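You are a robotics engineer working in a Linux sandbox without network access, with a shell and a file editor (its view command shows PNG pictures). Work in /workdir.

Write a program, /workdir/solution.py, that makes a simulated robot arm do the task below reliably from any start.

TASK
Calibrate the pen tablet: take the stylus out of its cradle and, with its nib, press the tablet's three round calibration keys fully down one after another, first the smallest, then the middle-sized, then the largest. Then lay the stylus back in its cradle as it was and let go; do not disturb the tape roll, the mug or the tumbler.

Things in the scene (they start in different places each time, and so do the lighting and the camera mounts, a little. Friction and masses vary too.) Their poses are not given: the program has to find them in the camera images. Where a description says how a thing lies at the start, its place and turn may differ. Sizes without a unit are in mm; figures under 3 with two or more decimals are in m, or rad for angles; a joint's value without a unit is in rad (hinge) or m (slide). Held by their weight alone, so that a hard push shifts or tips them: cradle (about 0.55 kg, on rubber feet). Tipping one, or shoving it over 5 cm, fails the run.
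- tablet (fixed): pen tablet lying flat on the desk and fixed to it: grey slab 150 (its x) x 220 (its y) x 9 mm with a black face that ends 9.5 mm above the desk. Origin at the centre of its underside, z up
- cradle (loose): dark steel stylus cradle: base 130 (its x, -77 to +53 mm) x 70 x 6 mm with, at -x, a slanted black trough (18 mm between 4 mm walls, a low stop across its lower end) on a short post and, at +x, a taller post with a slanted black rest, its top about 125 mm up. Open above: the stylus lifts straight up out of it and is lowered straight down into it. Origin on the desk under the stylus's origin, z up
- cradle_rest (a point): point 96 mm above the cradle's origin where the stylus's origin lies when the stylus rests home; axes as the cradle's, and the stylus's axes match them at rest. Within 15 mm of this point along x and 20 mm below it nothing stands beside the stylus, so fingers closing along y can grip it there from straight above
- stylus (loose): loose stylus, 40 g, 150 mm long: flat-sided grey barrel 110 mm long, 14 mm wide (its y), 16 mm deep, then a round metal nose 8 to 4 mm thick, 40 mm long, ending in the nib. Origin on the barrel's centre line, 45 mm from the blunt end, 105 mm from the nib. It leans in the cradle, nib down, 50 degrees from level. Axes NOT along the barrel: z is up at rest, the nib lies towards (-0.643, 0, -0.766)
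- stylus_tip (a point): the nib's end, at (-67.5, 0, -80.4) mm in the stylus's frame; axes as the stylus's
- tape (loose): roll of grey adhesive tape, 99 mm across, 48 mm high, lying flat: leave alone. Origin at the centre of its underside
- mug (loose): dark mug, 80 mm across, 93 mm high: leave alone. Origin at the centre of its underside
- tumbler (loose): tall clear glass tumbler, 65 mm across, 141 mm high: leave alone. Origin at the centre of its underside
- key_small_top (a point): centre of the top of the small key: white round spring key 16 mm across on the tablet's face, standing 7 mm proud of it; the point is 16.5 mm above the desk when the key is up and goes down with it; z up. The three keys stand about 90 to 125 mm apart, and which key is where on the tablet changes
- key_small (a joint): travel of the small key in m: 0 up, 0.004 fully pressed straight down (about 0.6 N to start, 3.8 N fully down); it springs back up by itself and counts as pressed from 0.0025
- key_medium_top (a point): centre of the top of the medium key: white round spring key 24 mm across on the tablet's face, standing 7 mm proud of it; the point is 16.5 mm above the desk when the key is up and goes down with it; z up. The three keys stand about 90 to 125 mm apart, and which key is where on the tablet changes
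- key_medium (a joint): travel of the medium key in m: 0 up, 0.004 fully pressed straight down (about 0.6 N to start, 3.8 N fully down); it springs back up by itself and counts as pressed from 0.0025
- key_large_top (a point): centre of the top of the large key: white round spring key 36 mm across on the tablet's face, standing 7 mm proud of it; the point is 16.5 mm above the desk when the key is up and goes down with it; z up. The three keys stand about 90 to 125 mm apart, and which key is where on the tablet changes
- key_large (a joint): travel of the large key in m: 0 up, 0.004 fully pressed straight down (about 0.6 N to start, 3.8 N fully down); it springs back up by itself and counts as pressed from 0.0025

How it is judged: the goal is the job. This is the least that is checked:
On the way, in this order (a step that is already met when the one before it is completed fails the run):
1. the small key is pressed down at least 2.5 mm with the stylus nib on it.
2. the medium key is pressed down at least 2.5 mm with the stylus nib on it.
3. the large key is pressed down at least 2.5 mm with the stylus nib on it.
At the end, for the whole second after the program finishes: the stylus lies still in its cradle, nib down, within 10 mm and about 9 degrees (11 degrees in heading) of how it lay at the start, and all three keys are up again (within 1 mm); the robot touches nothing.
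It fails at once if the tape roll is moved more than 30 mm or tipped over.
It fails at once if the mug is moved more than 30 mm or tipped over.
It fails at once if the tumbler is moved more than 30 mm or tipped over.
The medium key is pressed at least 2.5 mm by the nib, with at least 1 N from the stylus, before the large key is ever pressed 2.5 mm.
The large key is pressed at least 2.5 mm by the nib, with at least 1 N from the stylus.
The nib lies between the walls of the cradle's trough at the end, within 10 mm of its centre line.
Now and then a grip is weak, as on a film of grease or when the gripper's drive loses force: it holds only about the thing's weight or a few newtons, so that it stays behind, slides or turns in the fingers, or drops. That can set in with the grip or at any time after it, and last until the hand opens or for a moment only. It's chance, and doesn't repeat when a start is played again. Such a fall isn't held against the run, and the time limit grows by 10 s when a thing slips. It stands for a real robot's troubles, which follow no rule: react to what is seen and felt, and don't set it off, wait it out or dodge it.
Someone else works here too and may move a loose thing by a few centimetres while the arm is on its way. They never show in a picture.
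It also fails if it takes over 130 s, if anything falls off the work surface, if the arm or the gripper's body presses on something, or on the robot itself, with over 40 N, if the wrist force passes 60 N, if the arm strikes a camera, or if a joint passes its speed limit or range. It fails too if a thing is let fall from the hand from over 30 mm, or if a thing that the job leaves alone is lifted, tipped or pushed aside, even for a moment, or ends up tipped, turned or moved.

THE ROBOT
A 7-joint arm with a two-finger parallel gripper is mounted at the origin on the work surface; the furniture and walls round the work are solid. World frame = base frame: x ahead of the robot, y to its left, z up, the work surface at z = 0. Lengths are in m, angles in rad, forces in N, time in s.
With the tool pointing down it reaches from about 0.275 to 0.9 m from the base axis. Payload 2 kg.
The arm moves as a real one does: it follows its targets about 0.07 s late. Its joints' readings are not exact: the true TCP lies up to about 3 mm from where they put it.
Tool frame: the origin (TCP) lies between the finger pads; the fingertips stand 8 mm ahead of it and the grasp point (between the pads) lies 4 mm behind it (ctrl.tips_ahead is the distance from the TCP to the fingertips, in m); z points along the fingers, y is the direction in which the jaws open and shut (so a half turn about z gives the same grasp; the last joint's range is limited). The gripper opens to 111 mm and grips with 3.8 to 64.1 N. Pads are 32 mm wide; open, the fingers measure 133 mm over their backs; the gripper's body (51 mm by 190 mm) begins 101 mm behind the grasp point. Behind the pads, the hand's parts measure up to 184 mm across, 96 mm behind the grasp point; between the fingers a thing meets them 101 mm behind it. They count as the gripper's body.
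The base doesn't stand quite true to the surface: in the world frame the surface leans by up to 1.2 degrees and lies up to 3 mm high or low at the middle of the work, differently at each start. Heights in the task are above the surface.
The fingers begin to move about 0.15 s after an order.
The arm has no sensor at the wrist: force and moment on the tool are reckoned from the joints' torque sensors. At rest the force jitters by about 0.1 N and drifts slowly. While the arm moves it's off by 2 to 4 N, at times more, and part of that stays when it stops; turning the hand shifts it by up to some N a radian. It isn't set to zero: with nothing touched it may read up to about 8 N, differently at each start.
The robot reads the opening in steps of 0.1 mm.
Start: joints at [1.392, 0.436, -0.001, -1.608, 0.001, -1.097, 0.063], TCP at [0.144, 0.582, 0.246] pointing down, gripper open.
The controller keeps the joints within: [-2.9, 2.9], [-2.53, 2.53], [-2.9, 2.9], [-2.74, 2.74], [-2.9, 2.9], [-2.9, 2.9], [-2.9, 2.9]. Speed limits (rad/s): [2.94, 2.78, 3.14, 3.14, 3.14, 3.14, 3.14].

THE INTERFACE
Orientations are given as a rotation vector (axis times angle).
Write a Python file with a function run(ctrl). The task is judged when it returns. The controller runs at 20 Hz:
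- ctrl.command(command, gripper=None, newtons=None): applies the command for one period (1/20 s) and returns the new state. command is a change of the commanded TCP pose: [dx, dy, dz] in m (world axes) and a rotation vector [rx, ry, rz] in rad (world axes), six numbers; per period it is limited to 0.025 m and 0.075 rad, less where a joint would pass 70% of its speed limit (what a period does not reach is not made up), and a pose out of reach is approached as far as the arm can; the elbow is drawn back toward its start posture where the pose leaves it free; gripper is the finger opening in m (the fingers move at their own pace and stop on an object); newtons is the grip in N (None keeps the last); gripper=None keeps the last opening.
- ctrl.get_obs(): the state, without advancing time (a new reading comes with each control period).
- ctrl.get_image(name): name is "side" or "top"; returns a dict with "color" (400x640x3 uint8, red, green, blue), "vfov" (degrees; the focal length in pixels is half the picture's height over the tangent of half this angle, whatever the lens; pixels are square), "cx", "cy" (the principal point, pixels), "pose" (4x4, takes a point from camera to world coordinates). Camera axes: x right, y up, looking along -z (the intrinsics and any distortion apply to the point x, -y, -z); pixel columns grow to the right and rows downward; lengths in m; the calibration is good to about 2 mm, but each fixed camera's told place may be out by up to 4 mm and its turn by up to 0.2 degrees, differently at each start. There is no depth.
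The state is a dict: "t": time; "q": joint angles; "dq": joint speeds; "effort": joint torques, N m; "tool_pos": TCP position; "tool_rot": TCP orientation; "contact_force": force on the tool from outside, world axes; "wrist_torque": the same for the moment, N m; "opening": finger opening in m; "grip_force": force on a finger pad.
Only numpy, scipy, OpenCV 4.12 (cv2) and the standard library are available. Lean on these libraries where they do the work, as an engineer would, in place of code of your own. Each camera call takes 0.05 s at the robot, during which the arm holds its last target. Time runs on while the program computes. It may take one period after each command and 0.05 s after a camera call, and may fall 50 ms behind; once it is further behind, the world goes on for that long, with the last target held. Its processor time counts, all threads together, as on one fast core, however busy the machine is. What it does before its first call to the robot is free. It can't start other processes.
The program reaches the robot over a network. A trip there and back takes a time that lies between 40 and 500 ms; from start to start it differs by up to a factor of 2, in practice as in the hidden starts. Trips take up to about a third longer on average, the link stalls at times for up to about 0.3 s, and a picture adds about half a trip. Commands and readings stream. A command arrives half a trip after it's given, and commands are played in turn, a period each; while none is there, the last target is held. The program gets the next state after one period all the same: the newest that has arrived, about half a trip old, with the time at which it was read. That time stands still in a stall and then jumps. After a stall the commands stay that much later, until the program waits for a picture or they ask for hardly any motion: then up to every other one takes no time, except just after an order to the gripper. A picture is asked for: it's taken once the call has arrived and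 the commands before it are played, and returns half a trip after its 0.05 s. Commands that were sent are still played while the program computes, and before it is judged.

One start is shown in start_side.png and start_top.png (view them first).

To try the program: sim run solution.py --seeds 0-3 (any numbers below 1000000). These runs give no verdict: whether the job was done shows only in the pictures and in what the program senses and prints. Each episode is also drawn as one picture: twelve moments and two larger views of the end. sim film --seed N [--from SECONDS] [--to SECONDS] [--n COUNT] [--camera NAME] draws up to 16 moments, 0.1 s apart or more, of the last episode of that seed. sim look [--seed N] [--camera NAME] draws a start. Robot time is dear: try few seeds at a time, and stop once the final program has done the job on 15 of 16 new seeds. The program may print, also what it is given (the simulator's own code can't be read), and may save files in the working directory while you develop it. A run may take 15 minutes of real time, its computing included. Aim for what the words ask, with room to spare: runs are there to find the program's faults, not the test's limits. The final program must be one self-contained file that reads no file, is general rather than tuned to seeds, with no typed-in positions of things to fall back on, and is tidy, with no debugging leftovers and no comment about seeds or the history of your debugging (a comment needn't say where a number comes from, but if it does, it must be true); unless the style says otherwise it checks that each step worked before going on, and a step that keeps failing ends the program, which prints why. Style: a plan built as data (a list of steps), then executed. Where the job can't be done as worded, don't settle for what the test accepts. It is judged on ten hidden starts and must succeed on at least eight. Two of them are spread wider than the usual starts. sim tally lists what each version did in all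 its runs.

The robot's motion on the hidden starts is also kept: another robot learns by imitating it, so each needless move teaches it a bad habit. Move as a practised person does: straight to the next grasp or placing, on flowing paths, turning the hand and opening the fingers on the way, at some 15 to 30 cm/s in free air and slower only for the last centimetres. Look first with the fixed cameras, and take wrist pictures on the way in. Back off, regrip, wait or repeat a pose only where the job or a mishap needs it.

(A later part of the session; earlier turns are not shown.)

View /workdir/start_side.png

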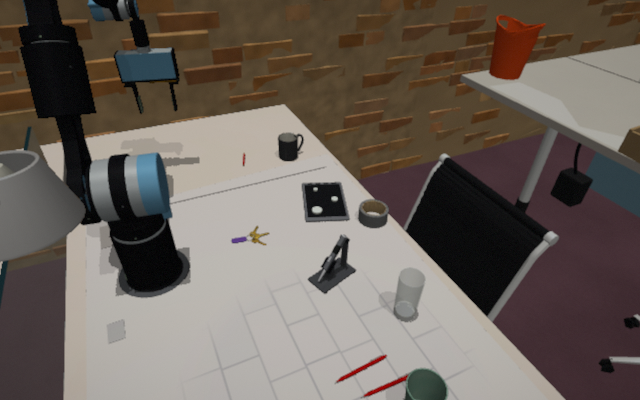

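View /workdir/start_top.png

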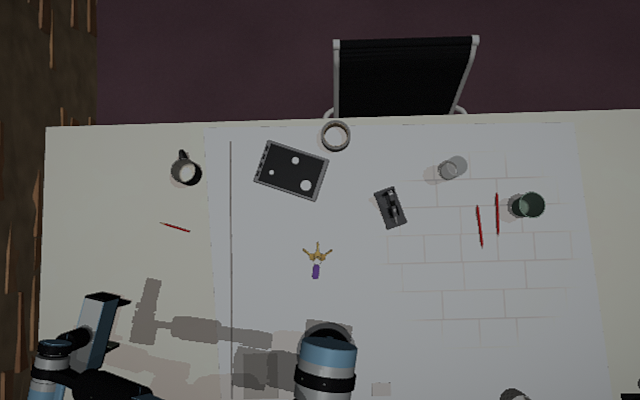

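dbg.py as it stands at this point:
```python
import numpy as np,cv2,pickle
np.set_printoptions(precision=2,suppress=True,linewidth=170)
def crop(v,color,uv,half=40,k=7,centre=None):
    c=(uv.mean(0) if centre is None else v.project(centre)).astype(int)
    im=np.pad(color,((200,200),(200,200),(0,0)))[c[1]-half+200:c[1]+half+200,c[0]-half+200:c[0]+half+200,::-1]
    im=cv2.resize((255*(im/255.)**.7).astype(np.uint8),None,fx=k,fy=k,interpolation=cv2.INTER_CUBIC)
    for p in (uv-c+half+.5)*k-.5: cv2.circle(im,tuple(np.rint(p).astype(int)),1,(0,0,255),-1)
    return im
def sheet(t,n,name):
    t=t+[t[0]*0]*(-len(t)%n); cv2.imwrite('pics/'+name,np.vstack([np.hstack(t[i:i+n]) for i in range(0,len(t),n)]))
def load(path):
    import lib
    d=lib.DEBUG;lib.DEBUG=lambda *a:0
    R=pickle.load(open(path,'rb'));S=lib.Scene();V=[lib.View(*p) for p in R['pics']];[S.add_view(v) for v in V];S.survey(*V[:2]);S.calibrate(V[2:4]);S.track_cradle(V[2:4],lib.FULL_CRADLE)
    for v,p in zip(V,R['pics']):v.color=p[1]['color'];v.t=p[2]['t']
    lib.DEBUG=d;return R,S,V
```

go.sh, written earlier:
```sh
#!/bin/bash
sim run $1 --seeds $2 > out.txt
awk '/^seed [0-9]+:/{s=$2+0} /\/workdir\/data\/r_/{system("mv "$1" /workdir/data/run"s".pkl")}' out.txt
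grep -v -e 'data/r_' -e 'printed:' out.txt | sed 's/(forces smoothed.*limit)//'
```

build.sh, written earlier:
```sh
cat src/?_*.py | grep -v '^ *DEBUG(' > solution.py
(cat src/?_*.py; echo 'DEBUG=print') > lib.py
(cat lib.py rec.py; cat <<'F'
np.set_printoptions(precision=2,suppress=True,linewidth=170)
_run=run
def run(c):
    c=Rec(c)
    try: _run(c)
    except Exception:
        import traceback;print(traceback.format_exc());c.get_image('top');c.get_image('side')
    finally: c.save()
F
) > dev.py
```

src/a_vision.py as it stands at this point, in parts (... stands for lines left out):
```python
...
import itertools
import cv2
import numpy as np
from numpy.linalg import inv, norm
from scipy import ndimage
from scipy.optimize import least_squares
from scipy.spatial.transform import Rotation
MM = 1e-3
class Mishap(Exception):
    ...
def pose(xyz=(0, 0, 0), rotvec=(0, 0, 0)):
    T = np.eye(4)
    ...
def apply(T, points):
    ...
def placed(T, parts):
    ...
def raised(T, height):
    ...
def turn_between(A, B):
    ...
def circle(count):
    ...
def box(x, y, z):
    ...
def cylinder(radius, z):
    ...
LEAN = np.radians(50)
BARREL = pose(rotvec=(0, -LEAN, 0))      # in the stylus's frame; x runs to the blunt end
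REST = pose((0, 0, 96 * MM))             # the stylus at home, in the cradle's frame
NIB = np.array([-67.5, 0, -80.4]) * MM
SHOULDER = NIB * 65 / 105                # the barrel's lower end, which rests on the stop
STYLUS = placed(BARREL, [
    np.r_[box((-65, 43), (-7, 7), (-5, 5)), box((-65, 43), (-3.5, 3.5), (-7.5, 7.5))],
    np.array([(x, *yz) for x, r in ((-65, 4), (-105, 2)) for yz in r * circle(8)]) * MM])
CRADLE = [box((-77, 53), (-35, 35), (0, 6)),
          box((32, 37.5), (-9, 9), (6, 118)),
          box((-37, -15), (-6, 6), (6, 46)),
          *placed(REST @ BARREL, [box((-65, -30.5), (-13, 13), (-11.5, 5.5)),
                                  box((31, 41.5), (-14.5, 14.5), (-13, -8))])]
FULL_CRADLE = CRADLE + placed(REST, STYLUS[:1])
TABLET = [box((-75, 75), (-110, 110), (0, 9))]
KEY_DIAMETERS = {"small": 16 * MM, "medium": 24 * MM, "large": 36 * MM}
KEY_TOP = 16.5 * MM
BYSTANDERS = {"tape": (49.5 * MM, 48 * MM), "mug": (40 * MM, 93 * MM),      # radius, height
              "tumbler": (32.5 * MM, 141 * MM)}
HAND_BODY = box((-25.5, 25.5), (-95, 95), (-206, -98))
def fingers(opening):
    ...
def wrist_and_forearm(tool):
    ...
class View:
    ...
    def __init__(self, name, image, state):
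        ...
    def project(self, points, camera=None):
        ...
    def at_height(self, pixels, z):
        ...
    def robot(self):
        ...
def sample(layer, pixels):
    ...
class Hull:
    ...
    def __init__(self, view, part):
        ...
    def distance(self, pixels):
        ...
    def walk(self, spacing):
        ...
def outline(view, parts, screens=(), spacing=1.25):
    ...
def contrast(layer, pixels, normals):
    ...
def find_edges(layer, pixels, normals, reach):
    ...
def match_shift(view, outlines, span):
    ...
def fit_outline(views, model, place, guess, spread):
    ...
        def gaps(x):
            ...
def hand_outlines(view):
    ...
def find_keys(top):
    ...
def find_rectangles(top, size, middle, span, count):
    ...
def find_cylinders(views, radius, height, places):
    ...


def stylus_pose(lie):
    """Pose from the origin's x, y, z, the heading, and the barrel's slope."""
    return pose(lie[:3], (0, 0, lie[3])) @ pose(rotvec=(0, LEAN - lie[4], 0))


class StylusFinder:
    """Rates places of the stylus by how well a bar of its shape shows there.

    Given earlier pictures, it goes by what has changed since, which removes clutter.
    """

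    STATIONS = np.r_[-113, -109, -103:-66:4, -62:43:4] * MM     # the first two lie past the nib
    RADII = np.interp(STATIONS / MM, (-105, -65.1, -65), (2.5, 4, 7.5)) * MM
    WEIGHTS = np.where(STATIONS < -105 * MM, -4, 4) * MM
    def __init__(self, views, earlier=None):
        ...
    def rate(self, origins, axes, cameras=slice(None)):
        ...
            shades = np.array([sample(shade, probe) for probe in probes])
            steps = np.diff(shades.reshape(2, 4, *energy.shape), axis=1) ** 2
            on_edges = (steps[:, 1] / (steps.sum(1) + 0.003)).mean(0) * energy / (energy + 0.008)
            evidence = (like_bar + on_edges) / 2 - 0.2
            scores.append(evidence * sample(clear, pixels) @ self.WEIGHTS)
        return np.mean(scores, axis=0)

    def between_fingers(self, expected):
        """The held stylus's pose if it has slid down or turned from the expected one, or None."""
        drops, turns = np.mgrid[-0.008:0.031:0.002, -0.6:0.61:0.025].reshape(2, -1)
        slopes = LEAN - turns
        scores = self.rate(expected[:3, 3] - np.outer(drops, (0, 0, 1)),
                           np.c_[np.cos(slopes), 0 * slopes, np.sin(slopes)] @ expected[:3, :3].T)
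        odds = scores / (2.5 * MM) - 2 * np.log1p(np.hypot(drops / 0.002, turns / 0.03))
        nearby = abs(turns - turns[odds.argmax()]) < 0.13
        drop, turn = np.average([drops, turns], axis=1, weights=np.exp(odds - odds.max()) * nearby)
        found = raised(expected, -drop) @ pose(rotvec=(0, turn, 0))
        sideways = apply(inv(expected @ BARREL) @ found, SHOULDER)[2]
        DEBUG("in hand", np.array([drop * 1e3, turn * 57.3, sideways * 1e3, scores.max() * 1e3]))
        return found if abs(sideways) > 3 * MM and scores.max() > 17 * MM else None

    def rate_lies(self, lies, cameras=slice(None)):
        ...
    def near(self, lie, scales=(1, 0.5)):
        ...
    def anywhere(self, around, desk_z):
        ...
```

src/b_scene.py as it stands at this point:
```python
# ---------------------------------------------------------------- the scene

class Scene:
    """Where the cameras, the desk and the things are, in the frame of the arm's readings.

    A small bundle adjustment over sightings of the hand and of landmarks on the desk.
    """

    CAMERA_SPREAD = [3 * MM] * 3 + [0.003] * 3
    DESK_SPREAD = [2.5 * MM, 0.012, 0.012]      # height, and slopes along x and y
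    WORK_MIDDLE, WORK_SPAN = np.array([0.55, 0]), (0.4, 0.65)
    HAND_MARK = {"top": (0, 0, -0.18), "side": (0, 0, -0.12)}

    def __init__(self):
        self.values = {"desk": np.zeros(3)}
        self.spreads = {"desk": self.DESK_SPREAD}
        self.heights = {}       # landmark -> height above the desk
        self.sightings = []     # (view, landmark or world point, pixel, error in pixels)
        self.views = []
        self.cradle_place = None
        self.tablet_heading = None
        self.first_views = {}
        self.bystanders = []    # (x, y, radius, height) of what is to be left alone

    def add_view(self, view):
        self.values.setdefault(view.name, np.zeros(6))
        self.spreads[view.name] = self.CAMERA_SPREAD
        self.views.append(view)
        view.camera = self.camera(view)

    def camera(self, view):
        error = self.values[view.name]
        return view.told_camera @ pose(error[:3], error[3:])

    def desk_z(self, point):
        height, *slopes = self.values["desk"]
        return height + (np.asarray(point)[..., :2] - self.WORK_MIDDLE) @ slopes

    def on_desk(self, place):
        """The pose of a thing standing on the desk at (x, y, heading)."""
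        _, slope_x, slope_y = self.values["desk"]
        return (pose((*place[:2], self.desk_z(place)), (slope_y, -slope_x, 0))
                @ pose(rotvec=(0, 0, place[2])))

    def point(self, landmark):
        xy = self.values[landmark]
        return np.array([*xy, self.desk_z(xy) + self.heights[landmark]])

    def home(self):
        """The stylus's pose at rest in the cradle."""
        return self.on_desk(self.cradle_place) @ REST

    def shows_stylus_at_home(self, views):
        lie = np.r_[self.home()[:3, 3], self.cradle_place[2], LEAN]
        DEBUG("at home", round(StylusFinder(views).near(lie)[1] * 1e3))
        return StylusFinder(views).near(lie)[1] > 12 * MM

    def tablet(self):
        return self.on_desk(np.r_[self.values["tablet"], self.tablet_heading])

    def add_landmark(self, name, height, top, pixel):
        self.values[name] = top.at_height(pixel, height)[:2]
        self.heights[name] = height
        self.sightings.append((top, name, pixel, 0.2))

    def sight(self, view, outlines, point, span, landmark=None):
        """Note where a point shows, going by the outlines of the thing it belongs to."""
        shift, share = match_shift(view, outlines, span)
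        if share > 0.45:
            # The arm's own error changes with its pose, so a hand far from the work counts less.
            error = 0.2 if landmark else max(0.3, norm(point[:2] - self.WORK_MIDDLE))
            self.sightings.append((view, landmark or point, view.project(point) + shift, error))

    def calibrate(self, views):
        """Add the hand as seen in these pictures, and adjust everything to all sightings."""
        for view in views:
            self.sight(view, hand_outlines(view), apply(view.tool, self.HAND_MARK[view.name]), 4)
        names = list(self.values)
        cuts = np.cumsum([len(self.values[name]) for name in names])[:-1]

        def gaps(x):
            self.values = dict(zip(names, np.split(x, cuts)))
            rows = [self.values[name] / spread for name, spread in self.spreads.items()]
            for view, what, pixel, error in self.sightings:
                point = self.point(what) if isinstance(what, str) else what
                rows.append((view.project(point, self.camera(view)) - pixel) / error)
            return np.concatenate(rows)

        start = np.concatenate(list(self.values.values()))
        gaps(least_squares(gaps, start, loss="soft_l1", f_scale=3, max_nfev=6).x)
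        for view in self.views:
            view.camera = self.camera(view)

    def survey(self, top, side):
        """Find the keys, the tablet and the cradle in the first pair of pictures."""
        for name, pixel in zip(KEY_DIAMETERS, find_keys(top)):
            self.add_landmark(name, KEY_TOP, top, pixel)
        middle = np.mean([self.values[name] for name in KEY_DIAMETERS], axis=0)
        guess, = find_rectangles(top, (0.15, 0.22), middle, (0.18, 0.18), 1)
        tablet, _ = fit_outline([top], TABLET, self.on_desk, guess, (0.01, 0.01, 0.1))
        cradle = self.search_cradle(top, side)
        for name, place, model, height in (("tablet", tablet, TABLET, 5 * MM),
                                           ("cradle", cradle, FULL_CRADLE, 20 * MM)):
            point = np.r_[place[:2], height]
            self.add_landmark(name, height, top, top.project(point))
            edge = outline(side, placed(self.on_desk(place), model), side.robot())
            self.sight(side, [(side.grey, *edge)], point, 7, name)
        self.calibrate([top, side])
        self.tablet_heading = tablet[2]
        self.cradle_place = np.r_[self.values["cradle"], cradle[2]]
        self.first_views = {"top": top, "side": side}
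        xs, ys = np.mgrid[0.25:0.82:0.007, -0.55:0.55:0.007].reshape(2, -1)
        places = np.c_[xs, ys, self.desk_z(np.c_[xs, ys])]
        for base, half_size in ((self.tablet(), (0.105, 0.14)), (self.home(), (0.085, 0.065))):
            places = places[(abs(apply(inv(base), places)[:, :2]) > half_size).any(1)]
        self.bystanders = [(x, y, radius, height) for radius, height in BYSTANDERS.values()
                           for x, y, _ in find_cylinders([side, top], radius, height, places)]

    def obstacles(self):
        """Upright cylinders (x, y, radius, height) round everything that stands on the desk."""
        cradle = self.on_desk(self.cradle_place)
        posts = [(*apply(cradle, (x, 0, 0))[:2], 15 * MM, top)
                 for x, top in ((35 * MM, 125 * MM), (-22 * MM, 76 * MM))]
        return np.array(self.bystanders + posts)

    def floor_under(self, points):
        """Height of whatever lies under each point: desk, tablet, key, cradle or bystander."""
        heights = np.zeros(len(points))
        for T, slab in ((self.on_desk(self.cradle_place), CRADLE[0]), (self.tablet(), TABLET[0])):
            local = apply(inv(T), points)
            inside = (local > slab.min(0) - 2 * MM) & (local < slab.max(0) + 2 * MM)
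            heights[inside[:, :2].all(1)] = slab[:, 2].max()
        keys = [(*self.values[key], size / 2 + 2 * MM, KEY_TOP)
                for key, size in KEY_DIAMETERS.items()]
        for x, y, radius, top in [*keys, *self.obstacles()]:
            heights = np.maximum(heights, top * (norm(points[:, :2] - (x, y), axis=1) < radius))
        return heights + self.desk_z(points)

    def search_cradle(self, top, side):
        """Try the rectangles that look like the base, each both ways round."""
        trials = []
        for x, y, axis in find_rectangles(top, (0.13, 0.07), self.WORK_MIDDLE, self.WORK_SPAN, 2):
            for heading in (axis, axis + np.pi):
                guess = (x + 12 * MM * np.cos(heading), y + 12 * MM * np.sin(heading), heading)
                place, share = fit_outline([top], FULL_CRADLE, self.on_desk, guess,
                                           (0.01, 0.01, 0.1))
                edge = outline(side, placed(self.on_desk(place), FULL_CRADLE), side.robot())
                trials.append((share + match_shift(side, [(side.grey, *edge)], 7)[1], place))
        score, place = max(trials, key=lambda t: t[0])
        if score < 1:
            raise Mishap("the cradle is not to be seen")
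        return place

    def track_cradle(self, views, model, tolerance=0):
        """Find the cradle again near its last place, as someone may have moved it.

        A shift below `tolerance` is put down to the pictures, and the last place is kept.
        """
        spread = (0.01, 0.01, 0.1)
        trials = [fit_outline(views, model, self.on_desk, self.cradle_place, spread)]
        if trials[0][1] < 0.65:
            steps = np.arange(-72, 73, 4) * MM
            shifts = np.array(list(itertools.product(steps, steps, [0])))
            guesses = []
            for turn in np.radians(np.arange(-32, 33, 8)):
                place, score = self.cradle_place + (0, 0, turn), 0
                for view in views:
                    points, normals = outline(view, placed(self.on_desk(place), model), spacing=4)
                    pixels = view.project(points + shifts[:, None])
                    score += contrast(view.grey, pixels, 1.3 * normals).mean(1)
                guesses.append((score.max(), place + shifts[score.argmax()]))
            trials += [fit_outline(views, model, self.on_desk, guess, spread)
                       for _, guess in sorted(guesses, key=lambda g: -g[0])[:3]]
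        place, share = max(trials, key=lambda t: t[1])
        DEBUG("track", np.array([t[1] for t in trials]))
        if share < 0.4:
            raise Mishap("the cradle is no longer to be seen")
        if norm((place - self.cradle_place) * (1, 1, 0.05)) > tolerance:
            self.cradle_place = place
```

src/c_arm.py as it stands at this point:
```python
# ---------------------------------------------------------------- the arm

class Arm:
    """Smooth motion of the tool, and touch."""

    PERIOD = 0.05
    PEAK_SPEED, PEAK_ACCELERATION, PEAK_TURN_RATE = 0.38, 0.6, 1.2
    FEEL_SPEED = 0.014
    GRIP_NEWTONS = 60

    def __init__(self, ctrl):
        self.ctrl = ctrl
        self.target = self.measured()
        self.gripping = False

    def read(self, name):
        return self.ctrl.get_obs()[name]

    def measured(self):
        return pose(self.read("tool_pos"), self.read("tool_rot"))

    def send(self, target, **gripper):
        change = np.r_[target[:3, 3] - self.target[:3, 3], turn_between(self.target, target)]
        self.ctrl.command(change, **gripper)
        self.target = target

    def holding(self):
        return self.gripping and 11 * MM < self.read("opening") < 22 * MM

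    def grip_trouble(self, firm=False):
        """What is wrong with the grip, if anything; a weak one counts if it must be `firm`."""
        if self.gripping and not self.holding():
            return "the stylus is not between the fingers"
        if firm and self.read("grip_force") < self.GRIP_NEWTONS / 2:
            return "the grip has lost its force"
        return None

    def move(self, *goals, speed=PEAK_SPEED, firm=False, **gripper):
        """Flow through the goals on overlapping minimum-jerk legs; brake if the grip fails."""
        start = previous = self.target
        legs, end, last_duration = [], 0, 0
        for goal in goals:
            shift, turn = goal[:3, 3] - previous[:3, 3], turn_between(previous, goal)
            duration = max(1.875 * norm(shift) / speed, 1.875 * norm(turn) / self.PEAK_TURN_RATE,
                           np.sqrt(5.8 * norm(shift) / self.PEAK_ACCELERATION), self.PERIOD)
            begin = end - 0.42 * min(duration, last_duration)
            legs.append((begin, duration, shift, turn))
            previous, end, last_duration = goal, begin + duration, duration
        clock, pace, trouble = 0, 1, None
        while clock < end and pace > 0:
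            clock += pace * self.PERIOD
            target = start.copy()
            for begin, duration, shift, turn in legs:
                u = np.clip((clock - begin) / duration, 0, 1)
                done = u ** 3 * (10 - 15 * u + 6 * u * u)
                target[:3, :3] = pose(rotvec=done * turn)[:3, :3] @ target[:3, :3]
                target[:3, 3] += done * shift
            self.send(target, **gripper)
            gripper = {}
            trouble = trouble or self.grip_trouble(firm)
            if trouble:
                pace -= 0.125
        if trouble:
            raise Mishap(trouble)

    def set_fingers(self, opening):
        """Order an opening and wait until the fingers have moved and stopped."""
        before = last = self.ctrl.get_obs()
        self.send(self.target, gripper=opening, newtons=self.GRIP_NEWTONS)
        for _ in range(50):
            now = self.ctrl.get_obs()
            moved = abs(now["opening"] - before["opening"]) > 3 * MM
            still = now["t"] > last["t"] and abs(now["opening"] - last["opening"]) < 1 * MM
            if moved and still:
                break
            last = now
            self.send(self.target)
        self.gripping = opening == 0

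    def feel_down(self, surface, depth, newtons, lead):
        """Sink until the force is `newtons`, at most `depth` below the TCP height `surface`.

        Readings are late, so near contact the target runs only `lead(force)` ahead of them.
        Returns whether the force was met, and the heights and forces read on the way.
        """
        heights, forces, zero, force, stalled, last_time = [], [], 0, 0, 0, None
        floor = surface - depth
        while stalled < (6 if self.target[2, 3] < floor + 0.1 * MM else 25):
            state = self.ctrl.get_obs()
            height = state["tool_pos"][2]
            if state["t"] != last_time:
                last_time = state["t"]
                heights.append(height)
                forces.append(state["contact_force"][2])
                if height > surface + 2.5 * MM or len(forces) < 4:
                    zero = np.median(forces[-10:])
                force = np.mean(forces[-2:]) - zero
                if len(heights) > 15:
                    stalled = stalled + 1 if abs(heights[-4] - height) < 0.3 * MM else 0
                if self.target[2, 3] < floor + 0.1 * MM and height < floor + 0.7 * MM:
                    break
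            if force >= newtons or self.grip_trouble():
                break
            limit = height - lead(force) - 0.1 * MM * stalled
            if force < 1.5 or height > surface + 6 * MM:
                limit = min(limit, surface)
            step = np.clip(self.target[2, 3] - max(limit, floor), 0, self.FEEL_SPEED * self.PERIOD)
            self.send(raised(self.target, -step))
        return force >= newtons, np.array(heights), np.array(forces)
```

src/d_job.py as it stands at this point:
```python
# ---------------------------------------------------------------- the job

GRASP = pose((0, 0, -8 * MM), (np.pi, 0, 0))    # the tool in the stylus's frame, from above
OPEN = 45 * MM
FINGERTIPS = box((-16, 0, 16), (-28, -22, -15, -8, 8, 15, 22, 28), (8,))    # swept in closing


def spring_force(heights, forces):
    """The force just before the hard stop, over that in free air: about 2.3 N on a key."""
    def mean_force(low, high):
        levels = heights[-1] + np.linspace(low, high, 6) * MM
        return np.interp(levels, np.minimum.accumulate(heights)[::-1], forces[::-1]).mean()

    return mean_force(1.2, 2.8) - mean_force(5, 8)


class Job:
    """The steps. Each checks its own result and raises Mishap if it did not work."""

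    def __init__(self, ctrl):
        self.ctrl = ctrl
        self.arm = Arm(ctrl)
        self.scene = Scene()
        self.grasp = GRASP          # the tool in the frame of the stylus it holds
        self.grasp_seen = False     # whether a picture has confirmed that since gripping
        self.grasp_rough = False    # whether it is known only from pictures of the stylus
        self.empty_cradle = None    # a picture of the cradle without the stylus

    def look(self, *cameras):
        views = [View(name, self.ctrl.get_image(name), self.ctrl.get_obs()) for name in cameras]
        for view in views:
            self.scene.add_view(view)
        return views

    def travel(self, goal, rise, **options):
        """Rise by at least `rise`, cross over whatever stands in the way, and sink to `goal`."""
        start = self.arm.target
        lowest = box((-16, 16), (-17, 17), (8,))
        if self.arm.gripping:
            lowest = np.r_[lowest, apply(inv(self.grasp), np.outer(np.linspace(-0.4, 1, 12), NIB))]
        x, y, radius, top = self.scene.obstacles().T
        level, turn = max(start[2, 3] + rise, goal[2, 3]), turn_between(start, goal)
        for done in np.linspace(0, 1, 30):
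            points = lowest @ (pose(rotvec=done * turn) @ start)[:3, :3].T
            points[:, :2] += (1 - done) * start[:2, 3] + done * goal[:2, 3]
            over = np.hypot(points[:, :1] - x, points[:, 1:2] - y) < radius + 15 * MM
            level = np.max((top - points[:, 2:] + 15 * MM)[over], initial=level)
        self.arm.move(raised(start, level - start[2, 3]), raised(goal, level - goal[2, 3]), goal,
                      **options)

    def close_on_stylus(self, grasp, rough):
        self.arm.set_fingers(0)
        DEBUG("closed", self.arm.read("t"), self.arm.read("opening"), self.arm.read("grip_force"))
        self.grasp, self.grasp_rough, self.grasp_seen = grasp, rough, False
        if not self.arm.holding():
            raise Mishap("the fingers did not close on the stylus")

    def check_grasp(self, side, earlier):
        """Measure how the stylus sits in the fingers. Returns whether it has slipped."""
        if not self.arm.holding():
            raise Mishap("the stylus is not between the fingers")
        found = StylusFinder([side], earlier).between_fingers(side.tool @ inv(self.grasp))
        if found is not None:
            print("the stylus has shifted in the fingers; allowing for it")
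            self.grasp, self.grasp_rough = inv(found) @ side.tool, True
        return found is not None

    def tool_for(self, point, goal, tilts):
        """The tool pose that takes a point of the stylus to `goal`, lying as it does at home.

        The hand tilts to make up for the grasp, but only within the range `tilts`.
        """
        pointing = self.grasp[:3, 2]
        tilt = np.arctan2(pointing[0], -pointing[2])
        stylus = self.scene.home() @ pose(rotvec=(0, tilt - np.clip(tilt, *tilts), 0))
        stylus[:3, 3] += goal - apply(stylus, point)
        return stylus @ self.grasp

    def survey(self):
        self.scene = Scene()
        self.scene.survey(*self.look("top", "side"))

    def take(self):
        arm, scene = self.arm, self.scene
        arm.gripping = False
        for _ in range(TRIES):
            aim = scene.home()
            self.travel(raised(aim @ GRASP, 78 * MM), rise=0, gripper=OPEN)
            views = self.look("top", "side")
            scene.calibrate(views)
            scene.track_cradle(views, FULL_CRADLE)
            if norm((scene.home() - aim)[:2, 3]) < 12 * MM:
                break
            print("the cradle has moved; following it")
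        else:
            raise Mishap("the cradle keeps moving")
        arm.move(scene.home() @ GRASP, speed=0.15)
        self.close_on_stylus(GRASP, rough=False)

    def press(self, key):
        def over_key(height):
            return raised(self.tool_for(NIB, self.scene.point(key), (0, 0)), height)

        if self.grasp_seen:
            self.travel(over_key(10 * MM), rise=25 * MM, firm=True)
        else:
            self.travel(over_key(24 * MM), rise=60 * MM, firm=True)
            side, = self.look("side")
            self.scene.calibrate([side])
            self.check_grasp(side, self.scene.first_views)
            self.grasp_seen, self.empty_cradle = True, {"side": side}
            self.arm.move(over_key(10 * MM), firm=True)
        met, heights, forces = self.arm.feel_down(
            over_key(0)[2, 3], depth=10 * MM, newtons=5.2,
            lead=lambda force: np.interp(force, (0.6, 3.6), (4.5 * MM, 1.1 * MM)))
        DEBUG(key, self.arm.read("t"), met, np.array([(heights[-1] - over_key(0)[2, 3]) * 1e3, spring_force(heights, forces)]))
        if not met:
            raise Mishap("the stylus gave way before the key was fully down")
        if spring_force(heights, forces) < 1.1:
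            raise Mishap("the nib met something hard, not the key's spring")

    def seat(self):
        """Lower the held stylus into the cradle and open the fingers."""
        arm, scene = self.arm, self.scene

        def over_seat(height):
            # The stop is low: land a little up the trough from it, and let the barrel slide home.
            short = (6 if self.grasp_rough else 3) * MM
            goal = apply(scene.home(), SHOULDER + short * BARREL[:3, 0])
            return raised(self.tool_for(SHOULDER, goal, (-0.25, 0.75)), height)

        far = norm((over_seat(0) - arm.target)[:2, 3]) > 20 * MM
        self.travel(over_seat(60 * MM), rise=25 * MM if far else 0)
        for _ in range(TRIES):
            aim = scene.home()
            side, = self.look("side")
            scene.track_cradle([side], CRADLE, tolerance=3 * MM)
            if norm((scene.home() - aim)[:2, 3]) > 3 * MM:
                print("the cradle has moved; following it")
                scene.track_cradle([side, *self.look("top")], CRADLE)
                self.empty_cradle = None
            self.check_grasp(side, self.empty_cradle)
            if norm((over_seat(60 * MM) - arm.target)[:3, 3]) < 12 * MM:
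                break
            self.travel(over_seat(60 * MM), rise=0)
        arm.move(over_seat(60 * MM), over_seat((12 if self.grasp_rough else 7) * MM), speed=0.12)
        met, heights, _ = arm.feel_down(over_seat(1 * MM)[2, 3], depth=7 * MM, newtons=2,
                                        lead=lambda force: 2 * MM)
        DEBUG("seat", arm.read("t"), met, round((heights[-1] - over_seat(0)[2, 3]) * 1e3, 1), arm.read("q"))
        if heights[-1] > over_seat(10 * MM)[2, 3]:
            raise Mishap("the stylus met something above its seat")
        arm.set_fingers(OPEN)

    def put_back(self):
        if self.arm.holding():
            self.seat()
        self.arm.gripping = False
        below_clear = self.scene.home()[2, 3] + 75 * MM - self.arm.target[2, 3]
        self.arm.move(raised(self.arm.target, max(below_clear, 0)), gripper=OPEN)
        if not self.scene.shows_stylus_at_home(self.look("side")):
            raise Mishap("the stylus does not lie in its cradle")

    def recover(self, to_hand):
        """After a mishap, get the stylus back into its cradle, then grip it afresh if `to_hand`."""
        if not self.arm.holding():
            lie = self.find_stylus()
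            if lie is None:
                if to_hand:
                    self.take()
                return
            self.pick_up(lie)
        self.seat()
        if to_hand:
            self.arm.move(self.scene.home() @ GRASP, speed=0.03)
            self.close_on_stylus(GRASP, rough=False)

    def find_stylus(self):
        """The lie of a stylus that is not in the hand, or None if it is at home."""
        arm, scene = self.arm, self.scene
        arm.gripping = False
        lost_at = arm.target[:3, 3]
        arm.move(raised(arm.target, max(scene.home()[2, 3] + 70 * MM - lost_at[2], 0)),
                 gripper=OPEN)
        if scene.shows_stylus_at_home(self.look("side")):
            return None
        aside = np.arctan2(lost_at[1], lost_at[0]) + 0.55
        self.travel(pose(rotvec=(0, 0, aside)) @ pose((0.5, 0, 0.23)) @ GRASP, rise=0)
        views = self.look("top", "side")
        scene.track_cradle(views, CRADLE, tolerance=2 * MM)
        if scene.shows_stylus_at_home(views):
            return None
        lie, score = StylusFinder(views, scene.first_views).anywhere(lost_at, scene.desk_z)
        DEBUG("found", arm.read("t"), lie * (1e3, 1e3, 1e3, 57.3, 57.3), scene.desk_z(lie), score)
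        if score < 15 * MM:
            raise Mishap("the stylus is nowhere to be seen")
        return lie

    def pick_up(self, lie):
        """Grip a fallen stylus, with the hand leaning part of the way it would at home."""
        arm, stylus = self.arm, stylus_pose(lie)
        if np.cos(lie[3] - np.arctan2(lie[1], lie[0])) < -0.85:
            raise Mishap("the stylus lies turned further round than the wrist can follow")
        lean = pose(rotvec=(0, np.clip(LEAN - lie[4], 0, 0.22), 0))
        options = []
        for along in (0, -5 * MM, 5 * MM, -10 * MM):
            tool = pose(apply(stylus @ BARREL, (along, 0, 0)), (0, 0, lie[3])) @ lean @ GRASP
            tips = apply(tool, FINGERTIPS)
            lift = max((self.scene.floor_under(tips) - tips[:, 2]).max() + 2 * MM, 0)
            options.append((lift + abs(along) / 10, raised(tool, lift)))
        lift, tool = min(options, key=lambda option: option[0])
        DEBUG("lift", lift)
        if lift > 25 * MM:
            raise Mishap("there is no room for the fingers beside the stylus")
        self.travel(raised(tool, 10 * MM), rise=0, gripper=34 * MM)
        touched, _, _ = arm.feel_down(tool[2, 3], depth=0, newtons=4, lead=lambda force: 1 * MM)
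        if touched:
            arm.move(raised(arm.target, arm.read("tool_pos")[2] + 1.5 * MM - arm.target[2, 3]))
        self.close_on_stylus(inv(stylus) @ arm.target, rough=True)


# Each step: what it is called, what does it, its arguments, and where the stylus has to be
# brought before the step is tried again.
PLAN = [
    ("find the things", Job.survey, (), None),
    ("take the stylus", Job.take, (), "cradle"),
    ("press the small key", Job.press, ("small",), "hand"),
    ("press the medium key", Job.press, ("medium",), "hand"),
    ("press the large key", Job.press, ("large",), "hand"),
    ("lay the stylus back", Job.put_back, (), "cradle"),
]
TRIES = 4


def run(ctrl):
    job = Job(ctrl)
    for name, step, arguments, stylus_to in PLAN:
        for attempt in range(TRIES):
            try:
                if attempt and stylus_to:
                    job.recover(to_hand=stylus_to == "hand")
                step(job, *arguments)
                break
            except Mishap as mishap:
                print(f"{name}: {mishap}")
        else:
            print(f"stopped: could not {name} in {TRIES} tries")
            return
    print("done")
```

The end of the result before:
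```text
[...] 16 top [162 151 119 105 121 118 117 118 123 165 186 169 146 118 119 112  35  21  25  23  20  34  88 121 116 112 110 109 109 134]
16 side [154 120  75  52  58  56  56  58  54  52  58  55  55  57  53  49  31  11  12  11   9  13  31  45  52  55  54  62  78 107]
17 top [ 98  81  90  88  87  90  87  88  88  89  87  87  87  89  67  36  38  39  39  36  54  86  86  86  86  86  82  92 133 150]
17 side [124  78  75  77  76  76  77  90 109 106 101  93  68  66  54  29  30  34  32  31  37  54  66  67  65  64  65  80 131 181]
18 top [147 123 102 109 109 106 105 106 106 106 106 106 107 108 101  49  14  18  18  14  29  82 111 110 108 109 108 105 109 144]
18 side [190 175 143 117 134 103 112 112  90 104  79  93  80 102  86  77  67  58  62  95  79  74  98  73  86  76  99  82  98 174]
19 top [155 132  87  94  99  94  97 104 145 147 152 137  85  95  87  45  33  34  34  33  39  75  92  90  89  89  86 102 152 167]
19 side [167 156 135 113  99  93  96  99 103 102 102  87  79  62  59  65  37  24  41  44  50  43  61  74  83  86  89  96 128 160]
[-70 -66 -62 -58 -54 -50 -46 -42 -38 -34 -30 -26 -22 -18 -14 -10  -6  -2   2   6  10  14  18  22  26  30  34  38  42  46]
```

```bash
cd /workdir; cat > ed.py <<'E'
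def edit(f,*pairs):
    s=open(f).read()
    for a,b in zip(pairs[::2],pairs[1::2]):
        assert s.count(a)==1,(s.count(a),a)
        s=s.replace(a,b)
    open(f,'w').write(s)
E
python3 - <<'E'
from ed import edit
edit('src/a_vision.py',
'''expected):
        """The held stylus's pose if it has slid down or turned from the expected one, or None."""''',
'''expected, tolerance):
        """The held stylus's pose if it has slid down or turned beyond `tolerance`, or None."""''',
"abs(sideways) > 3 * MM","abs(sideways) > tolerance",
"class StylusFinder:",'''def shows_button(view, stylus, turn):
    """Whether the light button, uppermost at home, shows `turn` round the barrel from its top."""
    angles = turn + np.array([-0.5, -0.25, 0, 0.25, 0.5])
    points = np.array([[(x, -7 * np.sin(a), 7 * np.cos(a)) for x in (-35, -32, -29, -54, -50, -46)]
                       for a in angles]) * MM
    greys = sample(view.grey, view.project(apply(stylus @ BARREL, points)))
    DEBUG("button", view.name, greys[:, :3].mean(1) / greys[:, 3:].mean(1))
    return np.sort(greys[:, :3].mean(1) / greys[:, 3:].mean(1))[-2] > 1.17


class StylusFinder:''')
edit('src/b_scene.py',
"        for x, y, radius, top in [*keys, *self.obstacles()]:",
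"        for x, y, radius, top in [*keys, *self.obstacles(trim=14 * MM)]:",
'''    def obstacles(self):
        """Upright cylinders (x, y, radius, height) round everything that stands on the desk."""''',
'''    def obstacles(self, trim=0):
        """Upright cylinders (x, y, radius, height) round everything that stands on the desk.

        Each bystander is a cluster of them, wider than the thing; `trim` takes that off.
        """''',
"np.array(self.bystanders + posts)","np.array([(x, y, r - trim, top) for x, y, r, top in self.bystanders] + posts)")
edit('src/c_arm.py',
"    FEEL_SPEED = 0.014","    PEAK_TILT_RATE = 0.5\n    FEEL_SPEED = 0.016",
"                           np.sqrt(5.8","                           1.875 * norm(turn[:2]) / self.PEAK_TILT_RATE,\n                           np.sqrt(5.8",
"    def set_fingers(",'''    def catch_up(self):
        """Make good any motion that the controller cut short, as it may for a tilted hand."""
        goal = self.target
        for _ in range(3):
            for _ in range(14):
                self.send(goal)
            here = self.measured()
            DEBUG("catch up", (here - goal)[:3, 3] * 1e3, turn_between(here, goal) * 57.3, self.read("q"))
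            if norm((here - goal)[:3, 3]) < 1.5 * MM and norm(turn_between(here, goal)) < 0.015:
                return
            self.target = here
            self.move(goal, speed=0.08)
        raise Mishap("the arm cannot reach the pose it needs")

    def set_fingers(''')
edit('src/d_job.py',
"(-28, -22, -15, -8, 8, 15, 22, 28)","(-25, -17, -8, 8, 17, 25)",
"OPEN = 45 * MM","OPEN, AJAR = 45 * MM, 28 * MM\nON_EDGE = 14.8 * MM     # a wider grip than this has the barrel by its depth, not by its sides",
"def spring_force(",'''def tilted(tool):
    return tool[2, 2] > -np.cos(0.2)


def spring_force(''',
"        self.empty_cradle = None    #","        self.roll = 0               # turn about its barrel that the held stylus needs\n        self.upside_down = False\n        self.lost_at = None         # where the hand last had the stylus\n        self.empty_cradle = None    #",
'''                      **options)
''','''                      **options)
        if tilted(start) or tilted(goal):
            self.arm.catch_up()
''',
"self.grasp_seen = grasp, rough, False","self.grasp_seen, self.roll = grasp, rough, False, 0",
'''side, earlier):
        """Measure how the stylus sits in the fingers. Returns whether it has slipped."""''','''side, earlier, tolerance=5.5 * MM):
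        """Measure how the stylus sits in the fingers, and allow for any slip."""''',
"        found = StylusFinder([side], earlier).between_fingers(side.tool @ inv(self.grasp))",
"        expected = side.tool @ inv(self.grasp)\n        found = StylusFinder([side], earlier).between_fingers(expected, tolerance)",
"        return found is not None\n","",
'''*tilts), 0))
''','''*tilts), 0))
        stylus = stylus @ pose(rotvec=self.roll * BARREL[:3, 0])
''',
"def seat(self):","def seat(self, after_mishap=False):",
'''            self.check_grasp(side, self.empty_cradle)
''','''            if not self.roll:
                self.check_grasp(side, self.empty_cradle, (3 if after_mishap else 5) * MM)
''',
"        far = norm(",'''        hand = apply(over_seat(0), box((-26, 0, 26), range(-95, 96, 19), range(-210, -99, 22)))
        if self.roll and (hand[:, 2] < scene.floor_under(hand) + 8 * MM).any():
            print("there is no room beside the cradle to turn the stylus right side up")
            self.roll = 0
        far = norm(''',
"else 7) * MM","else 9) * MM",
'''        arm.set_fingers(OPEN)

''','''        self.on_its_side = arm.read("opening") > ON_EDGE and not self.roll
        if tilted(arm.target):
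            arm.set_fingers(AJAR)
            arm.move(arm.target @ pose((0, 0, -50 * MM)), speed=0.12)
        else:
            arm.set_fingers(OPEN)

''',
"        self.upside_down = False\n","        self.upside_down = self.on_its_side = False\n",
'''        below_clear = self.scene.home()[2, 3] + 75 * MM - self.arm.target[2, 3]
        self.arm.move(raised(self.arm.target, max(below_clear, 0)), gripper=OPEN)
''','''        self.travel(raised(self.scene.home() @ GRASP, 78 * MM), rise=0, gripper=OPEN)
''',
'''lie in its cradle")
''','''lie in its cradle")
        if self.upside_down or self.on_its_side:
            print("not as it was: since its fall the stylus lies rolled about its barrel")
''',
'''        if not self.arm.holding():
            lie = self.find_stylus()
            if lie is None:
                if to_hand:
                    self.take()
                return
            self.pick_up(lie)
        self.seat()
        if to_hand:
            self.arm.move(self.scene.home() @ GRASP, speed=0.03)
            self.close_on_stylus(GRASP, rough=False)
''','''        if not self.arm.holding():
            lie = self.find_stylus()
            if lie is not None:
                self.pick_up(lie)
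        if self.arm.holding():
            self.seat(after_mishap=True)
        if not to_hand:
            return
        tool = self.scene.home() @ GRASP
        if norm((tool - self.arm.target)[:3, 3]) < 30 * MM:
            self.arm.move(tool, speed=0.03)
            self.close_on_stylus(GRASP, rough=False)
        else:
            self.take()
''',
'''        arm.gripping = False
        lost_at = arm.target[:3, 3]
        arm.move(raised(arm.target, max(scene.home()[2, 3] + 70 * MM - lost_at[2], 0)),
                 gripper=OPEN)
''','''        arm.gripping = False
        lost_at = scene.home()[:3, 3] if arm.last_held_at is None else arm.last_held_at
        arm.move(raised(arm.target, max(scene.home()[2, 3] + 70 * MM - arm.target[2, 3], 0)),
                 gripper=OPEN)
''',
"        self.lost_at = None         # where the hand last had the stylus\n","",
'''        return lie

    def pick_up(self, lie):''','''        return lie

    def pick_up(self, lie):''',
'''        lean = pose(rotvec=(0, np.clip''','''        top, side = self.scene.views[-2:]
        facing = np.sign(apply(inv(stylus), side.camera[:3, 3])[1])
        button_up = shows_button(top, stylus, 0)
        button_side = facing if shows_button(side, stylus, -1.3 * facing) else -facing
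        # It rests on something, which tells its height better than the cameras do.
        spine = apply(stylus @ BARREL, np.outer(StylusFinder.STATIONS[2:], (1, 0, 0)))
        gap = (spine[:, 2] - StylusFinder.RADII[2:] - self.scene.floor_under(spine)).min()
        DEBUG("gap", gap)
        if abs(gap) < 8 * MM:
            stylus = raised(stylus, -0.7 * gap)
        lean = pose(rotvec=(0, np.clip''',
"(0, -5 * MM, 5 * MM, -10 * MM)","(-9 * MM, -13 * MM, -4 * MM)",
"abs(along) / 10","abs(along + 9 * MM) / 10",
"gripper=34 * MM","gripper=AJAR",
'''@ arm.target, rough=True)
''','''@ arm.target, rough=True)
        if arm.read("opening") > ON_EDGE:
            self.roll = 1.25 * button_side      # most of a quarter turn; it topples the rest
        self.upside_down = not (self.roll or button_up)
''',"TRIES = 4","TRIES = 5")
edit('src/c_arm.py',"        self.gripping = False\n","        self.gripping = False\n        self.last_held_at = None\n",
"        self.target = target\n","        self.target = target\n        if self.holding():\n            self.last_held_at = self.read(\"tool_pos\")\n")
E
sh build.sh; python3 - <<'E'
from lib import *
from dbg import *
import glob
for f in glob.glob('data/[ab]/run*.pkl'):
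    R=pickle.load(open(f,'rb'));T=np.array([o['t'] for p,o,k in R['log']])
    print(f,np.array([norm(o['tool_pos']-R['log'][np.searchsorted(T,o['t']-.01)-1][0])*1e3 for n,im,o in R['pics'][2:]]))
E
./go.sh devdrop.py 16-19
```

```text
data/b/run18.pkl [1.28 1.23 0.84 2.56 0.95 0.79 2.62 0.58 0.41 1.44 0.94]
data/b/run19.pkl [0.95 0.84 0.26 0.68 0.85 0.5  1.2  0.99 0.55 0.61 1.07 0.62]
data/b/run16.pkl [0.72 0.7  0.59 0.21 1.11 0.53 8.23 7.01 7.53]
data/b/run12.pkl [1.32 1.32 2.45 0.85 0.78 0.26 1.21 0.79]
data/b/run15.pkl [1.06 0.85 0.47 0.6  0.5 ]
data/b/run11.pkl [0.41 0.38 0.59 0.7  0.15]
data/b/run17.pkl [1.27 1.19 0.91 0.86 1.1  0.76 1.91 0.69 1.01 0.87]
data/b/run13.pkl [0.81 0.88 0.46 0.2  0.78 0.55]
data/b/run14.pkl [0.91 0.89 0.83 0.31 0.54]
data/b/run10.pkl [0.57 0.37 0.11 0.51 0.36 0.49 0.19]
data/a/run4.pkl [1.2  0.72 0.4  0.46 0.89 0.47 0.61]
data/a/run7.pkl [0.87 0.52 0.52 0.66 0.64 0.5  0.24]
data/a/run3.pkl [1.13 0.78 0.32 0.61 0.52 0.84 0.58]
data/a/run8.pkl [1.01 0.27 0.29 0.25 0.57 0.52 0.23]
data/a/run1.pkl [0.81 0.63 1.05 0.69 1.62 1.75 1.72 1.78 0.41 0.42]
data/a/run5.pkl [1.49 1.17 0.47 1.07 1.32 0.82 0.74]
data/a/run6.pkl [1.26 0.72 0.34 0.46 0.77 0.48 0.25]
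data/a/run2.pkl [0.92 0.25 0.3  0.36 0.74 0.36 0.16]
data/a/run9.pkl [1.14 0.77 0.65 0.98 0.67 0.87 1.06]
seed 16: ran (65.31 s, 1.02 s of it while the program computed)
  peaks : {'wrist_N': 10.66, 'joint_speed': 0.33}
    track [0.96]
    drop after 96
    closed 9.1667 0.013663999999999999 59.934616684913635
    in hand [ 2.22  0.01 -1.4  30.6 ]
    small 14.925 False [-9.02 -0.18]
    press the small key: the stylus gave way before the key was fully down
    at home -1
    track [0.96]
    at home 2
    found 20.2083 [529.49  89.1   22.2    2.87  -0.  ] 0.0017167504005321237 0.05120622414350509
    button top [1.04 0.99 0.99 1.01 1.02]
    button side [1.   1.08 1.21 1.41 1.57]
    gap -6.55213709526356e-05
    lift 0.009624285148306632
    catch up [0.2  0.12 0.62] [-0.    0.06  0.  ] [ 0.25  0.72 -0.05 -1.76  0.09 -0.88  0.1 ]
    closed 25.0083 0.015616 59.99872863292694
    catch up [0.11 0.02 0.58] [ 0.05  0.03 -0.02] [ 0.8   1.56 -1.16 -2.08  0.09  0.09  0.93]
    track [0.96]
    seat 34.2167 True 1.6 [ 0.8   1.66 -1.1  -2.04  0.27  0.1   0.86]
    catch up [0.17 0.07 0.37] [-0.03  0.06  0.  ] [-0.42  0.54  0.01 -1.64 -0.01 -0.96 -0.66]
    track [0.93]
    closed 44.075 0.013663999999999999 59.794502314908904
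    in hand [ 1.36  0.62 -0.16 33.45]
    small 49.6833 True [-7.59  2.34]
    medium 53.1333 True [-6.37  2.39]
    large 56.4333 True [-7.48  2.38]
    track [0.95]
    in hand [-0.25 -0.24 -0.09 35.98]
    seat 61.5917 True -0.3 [-0.4   0.64 -0.01 -1.69  0.01 -0.81 -0.67]
    at home 58
    done
seed 17: ran (66.82 s, 1.03 s of it while the program computed)
  peaks : {'wrist_N': 11.29, 'joint_speed': 0.27}
    track [0.97]
    drop after 143
    closed 7.4167 0.013663999999999999 59.99001502990723
    in hand [ 0.25  0.44  0.36 34.49]
    small 12.85 True [-4.22  2.94]
    medium 15.55 False [-0.15  0.3 ]
    press the medium key: the stylus gave way before the key was fully down
    at home -3
    track [0.96]
    at home -2
    found 21.025 [ 644.57 -193.91    5.05  -15.01   -6.09] -0.004743135452292007 0.05861622092127801
    button top [1.   1.   0.99 0.99 1.  ]
    button side [1.16 1.37 1.65 1.67 1.55]
    gap -0.0020963193684583117
    lift 0.009292210360473452
    catch up [0.25 0.42 0.88] [ 0.03  0.09 -0.  ] [-0.25  0.9   0.02 -1.39 -0.01 -1.07  0.03]
    closed 26.325 0.015738 59.91680145263672
    catch up [0.25 0.53 0.72] [ 0.05  0.04 -0.05] [ 1.13  1.1  -0.46 -1.64 -0.65 -1.29  1.83]
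    track [0.99]
    seat 34.6083 True 19.7 [ 1.1   1.15 -0.42 -1.64 -0.66 -1.28  1.88]
    press the medium key: the stylus met something above its seat
    catch up [0.06 0.23 0.16] [ 0.15 -0.01 -0.06] [ 1.1   1.08 -0.41 -1.65 -0.68 -1.32  1.86]
    track [0.98]
    seat 38.2917 True 6.1 [ 1.08  1.15 -0.37 -1.64 -0.69 -1.29  1.93]
    catch up [0.14 0.51 0.72] [-0.01  0.08 -0.01] [ 0.3   0.44  0.04 -1.81 -0.   -0.87  0.26]
    track [0.95]
    closed 48.6083 0.013663999999999999 59.99610900878906
    in hand [ 1.15  1.15  0.59 43.82]
    medium 54.4417 True [-4.19  2.96]
    large 57.8417 True [-4.16  2.58]
    track [0.96]
    in hand [ 0.17  0.42  0.39 42.12]
    seat 63.075 True 0.4 [ 0.34  0.57 -0.01 -1.85  0.03 -0.72  0.22]
    at home 39
    done
seed 18: ran (63.31 s, 1.44 s of it while the program computed)
  peaks : {'wrist_N': 13.37, 'joint_speed': 0.34}
    track [0.86]
    drop after 77
    closed 8.4667 0.013663999999999999 59.94708180427551
    in hand [ 2.31  0.39 -1.02 31.05]
    small 13.3167 False [-3.81  0.5 ]
    press the small key: the stylus gave way before the key was fully down
    at home -9
    track [0.91]
    at home -9
    found 18.8667 [496.69 158.36  21.16   4.3    3.58] -0.0008194640692664861 0.05571847471594811
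    button top [0.93 1.01 1.01 0.97 0.94]
    button side [1.01 1.05 1.16 1.35 1.54]
    gap 0.0016419358928078422
    lift 0.009847398165657219
    catch up [0.22 0.53 0.87] [-0.01  0.1   0.  ] [ 0.38  0.7  -0.05 -1.8   0.12 -0.85  0.18]
    closed 23.7167 0.015616 60.87371887319307
    catch up [0.19 0.48 0.71] [ 0.06  0.03 -0.05] [ 0.89  1.05 -0.65 -1.9  -0.72 -0.86  1.75]
    track [0.96]
    seat 32.1667 True 8.9 [ 0.84  1.11 -0.58 -1.9  -0.78 -0.84  1.87]
    catch up [0.14 0.51 0.71] [-0.    0.09 -0.01] [-0.14  0.44  0.06 -1.82 -0.03 -0.88 -0.13]
    track [0.97]
    closed 41.9167 0.013663999999999999 59.976993799209595
    in hand [ 2.26  0.76 -0.58 30.96]
    small 47.7667 True [-4.69  2.45]
    medium 50.9667 True [-3.24  2.24]
    large 54.3167 True [-3.8   2.02]
    track [0.96]
    in hand [ 0.02  0.04  0.05 45.33]
    seat 59.5583 True 0.3 [-0.06  0.57 -0.05 -1.85  0.04 -0.72 -0.21]
    at home 41
    done
seed 19: ran (60.68 s, 1.15 s of it while the program computed)
  peaks : {'wrist_N': 23.09, 'joint_speed': 0.77}
    track [0.83]
    drop after 94
    closed 9.275 0.013663999999999999 59.975464940071106
    in hand [ 7.65  3.12 -1.35 26.61]
    small 14.3917 True [-3.99  2.58]
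    press the medium key: the stylus is not between the fingers
    at home -8
    track [0.96]
    at home -10
    found 21.2167 [651.82  62.71   6.8   26.79   5.01] -0.0015934539972674187 0.06773493269085884
    button top [1.33 1.51 1.67 1.73 1.56]
    button side [1.13 1.1  1.05 1.06 1.  ]
    gap -0.004277322333722935
    lift 0.010634088531665439
    catch up [0.25 0.42 0.45] [-0.02  0.05 -0.  ] [ 0.17  0.87  0.02 -1.46 -0.09 -1.03 -0.23]
    closed 26.6667 0.013663999999999999 59.892112612724304
    catch up [0.22 1.16 0.36] [ 0.06  0.06 -0.09] [-0.77  0.21  0.53 -2.36  0.84 -0.1  -1.14]
    track [0.95]
    in hand [ 1.67  4.78  4.36 36.46]
    the stylus has shifted in the fingers; allowing for it
    seat 33.6333 True 6.0 [-1.16  0.4   1.1  -2.51  0.84  0.27 -1.14]
    catch up [ 2.88  2.4  -0.93] [-0.15 -1.82  0.13] [-0.36  0.4   0.26 -1.9  -0.12 -0.89 -0.08]
    catch up [0.27 0.14 0.83] [ 0.01  0.1  -0.02] [-0.29  0.39  0.17 -1.91 -0.08 -0.84 -0.13]
    track [0.81]
    closed 42.9167 0.013663999999999999 59.94433343410492
    in hand [11.27  4.18 -2.48 16.45]
    medium 48.2333 True [-3.81  2.78]
    large 51.5333 True [-5.04  2.29]
    track [0.9]
    in hand [0.8  0.5  0.07 9.38]
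    seat 56.5917 True -0.7 [-0.12  0.55 -0.06 -1.91  0.06 -0.69 -0.26]
    at home 33
    done
seed 16 drawn, picture: /workdir/pics/film_36_16.png
seed 17 drawn, picture: /workdir/pics/film_36_17.png
seed 18 drawn, picture: /workdir/pics/film_36_18.png
seed 19 drawn, picture: /workdir/pics/film_36_19.png
4 run
```

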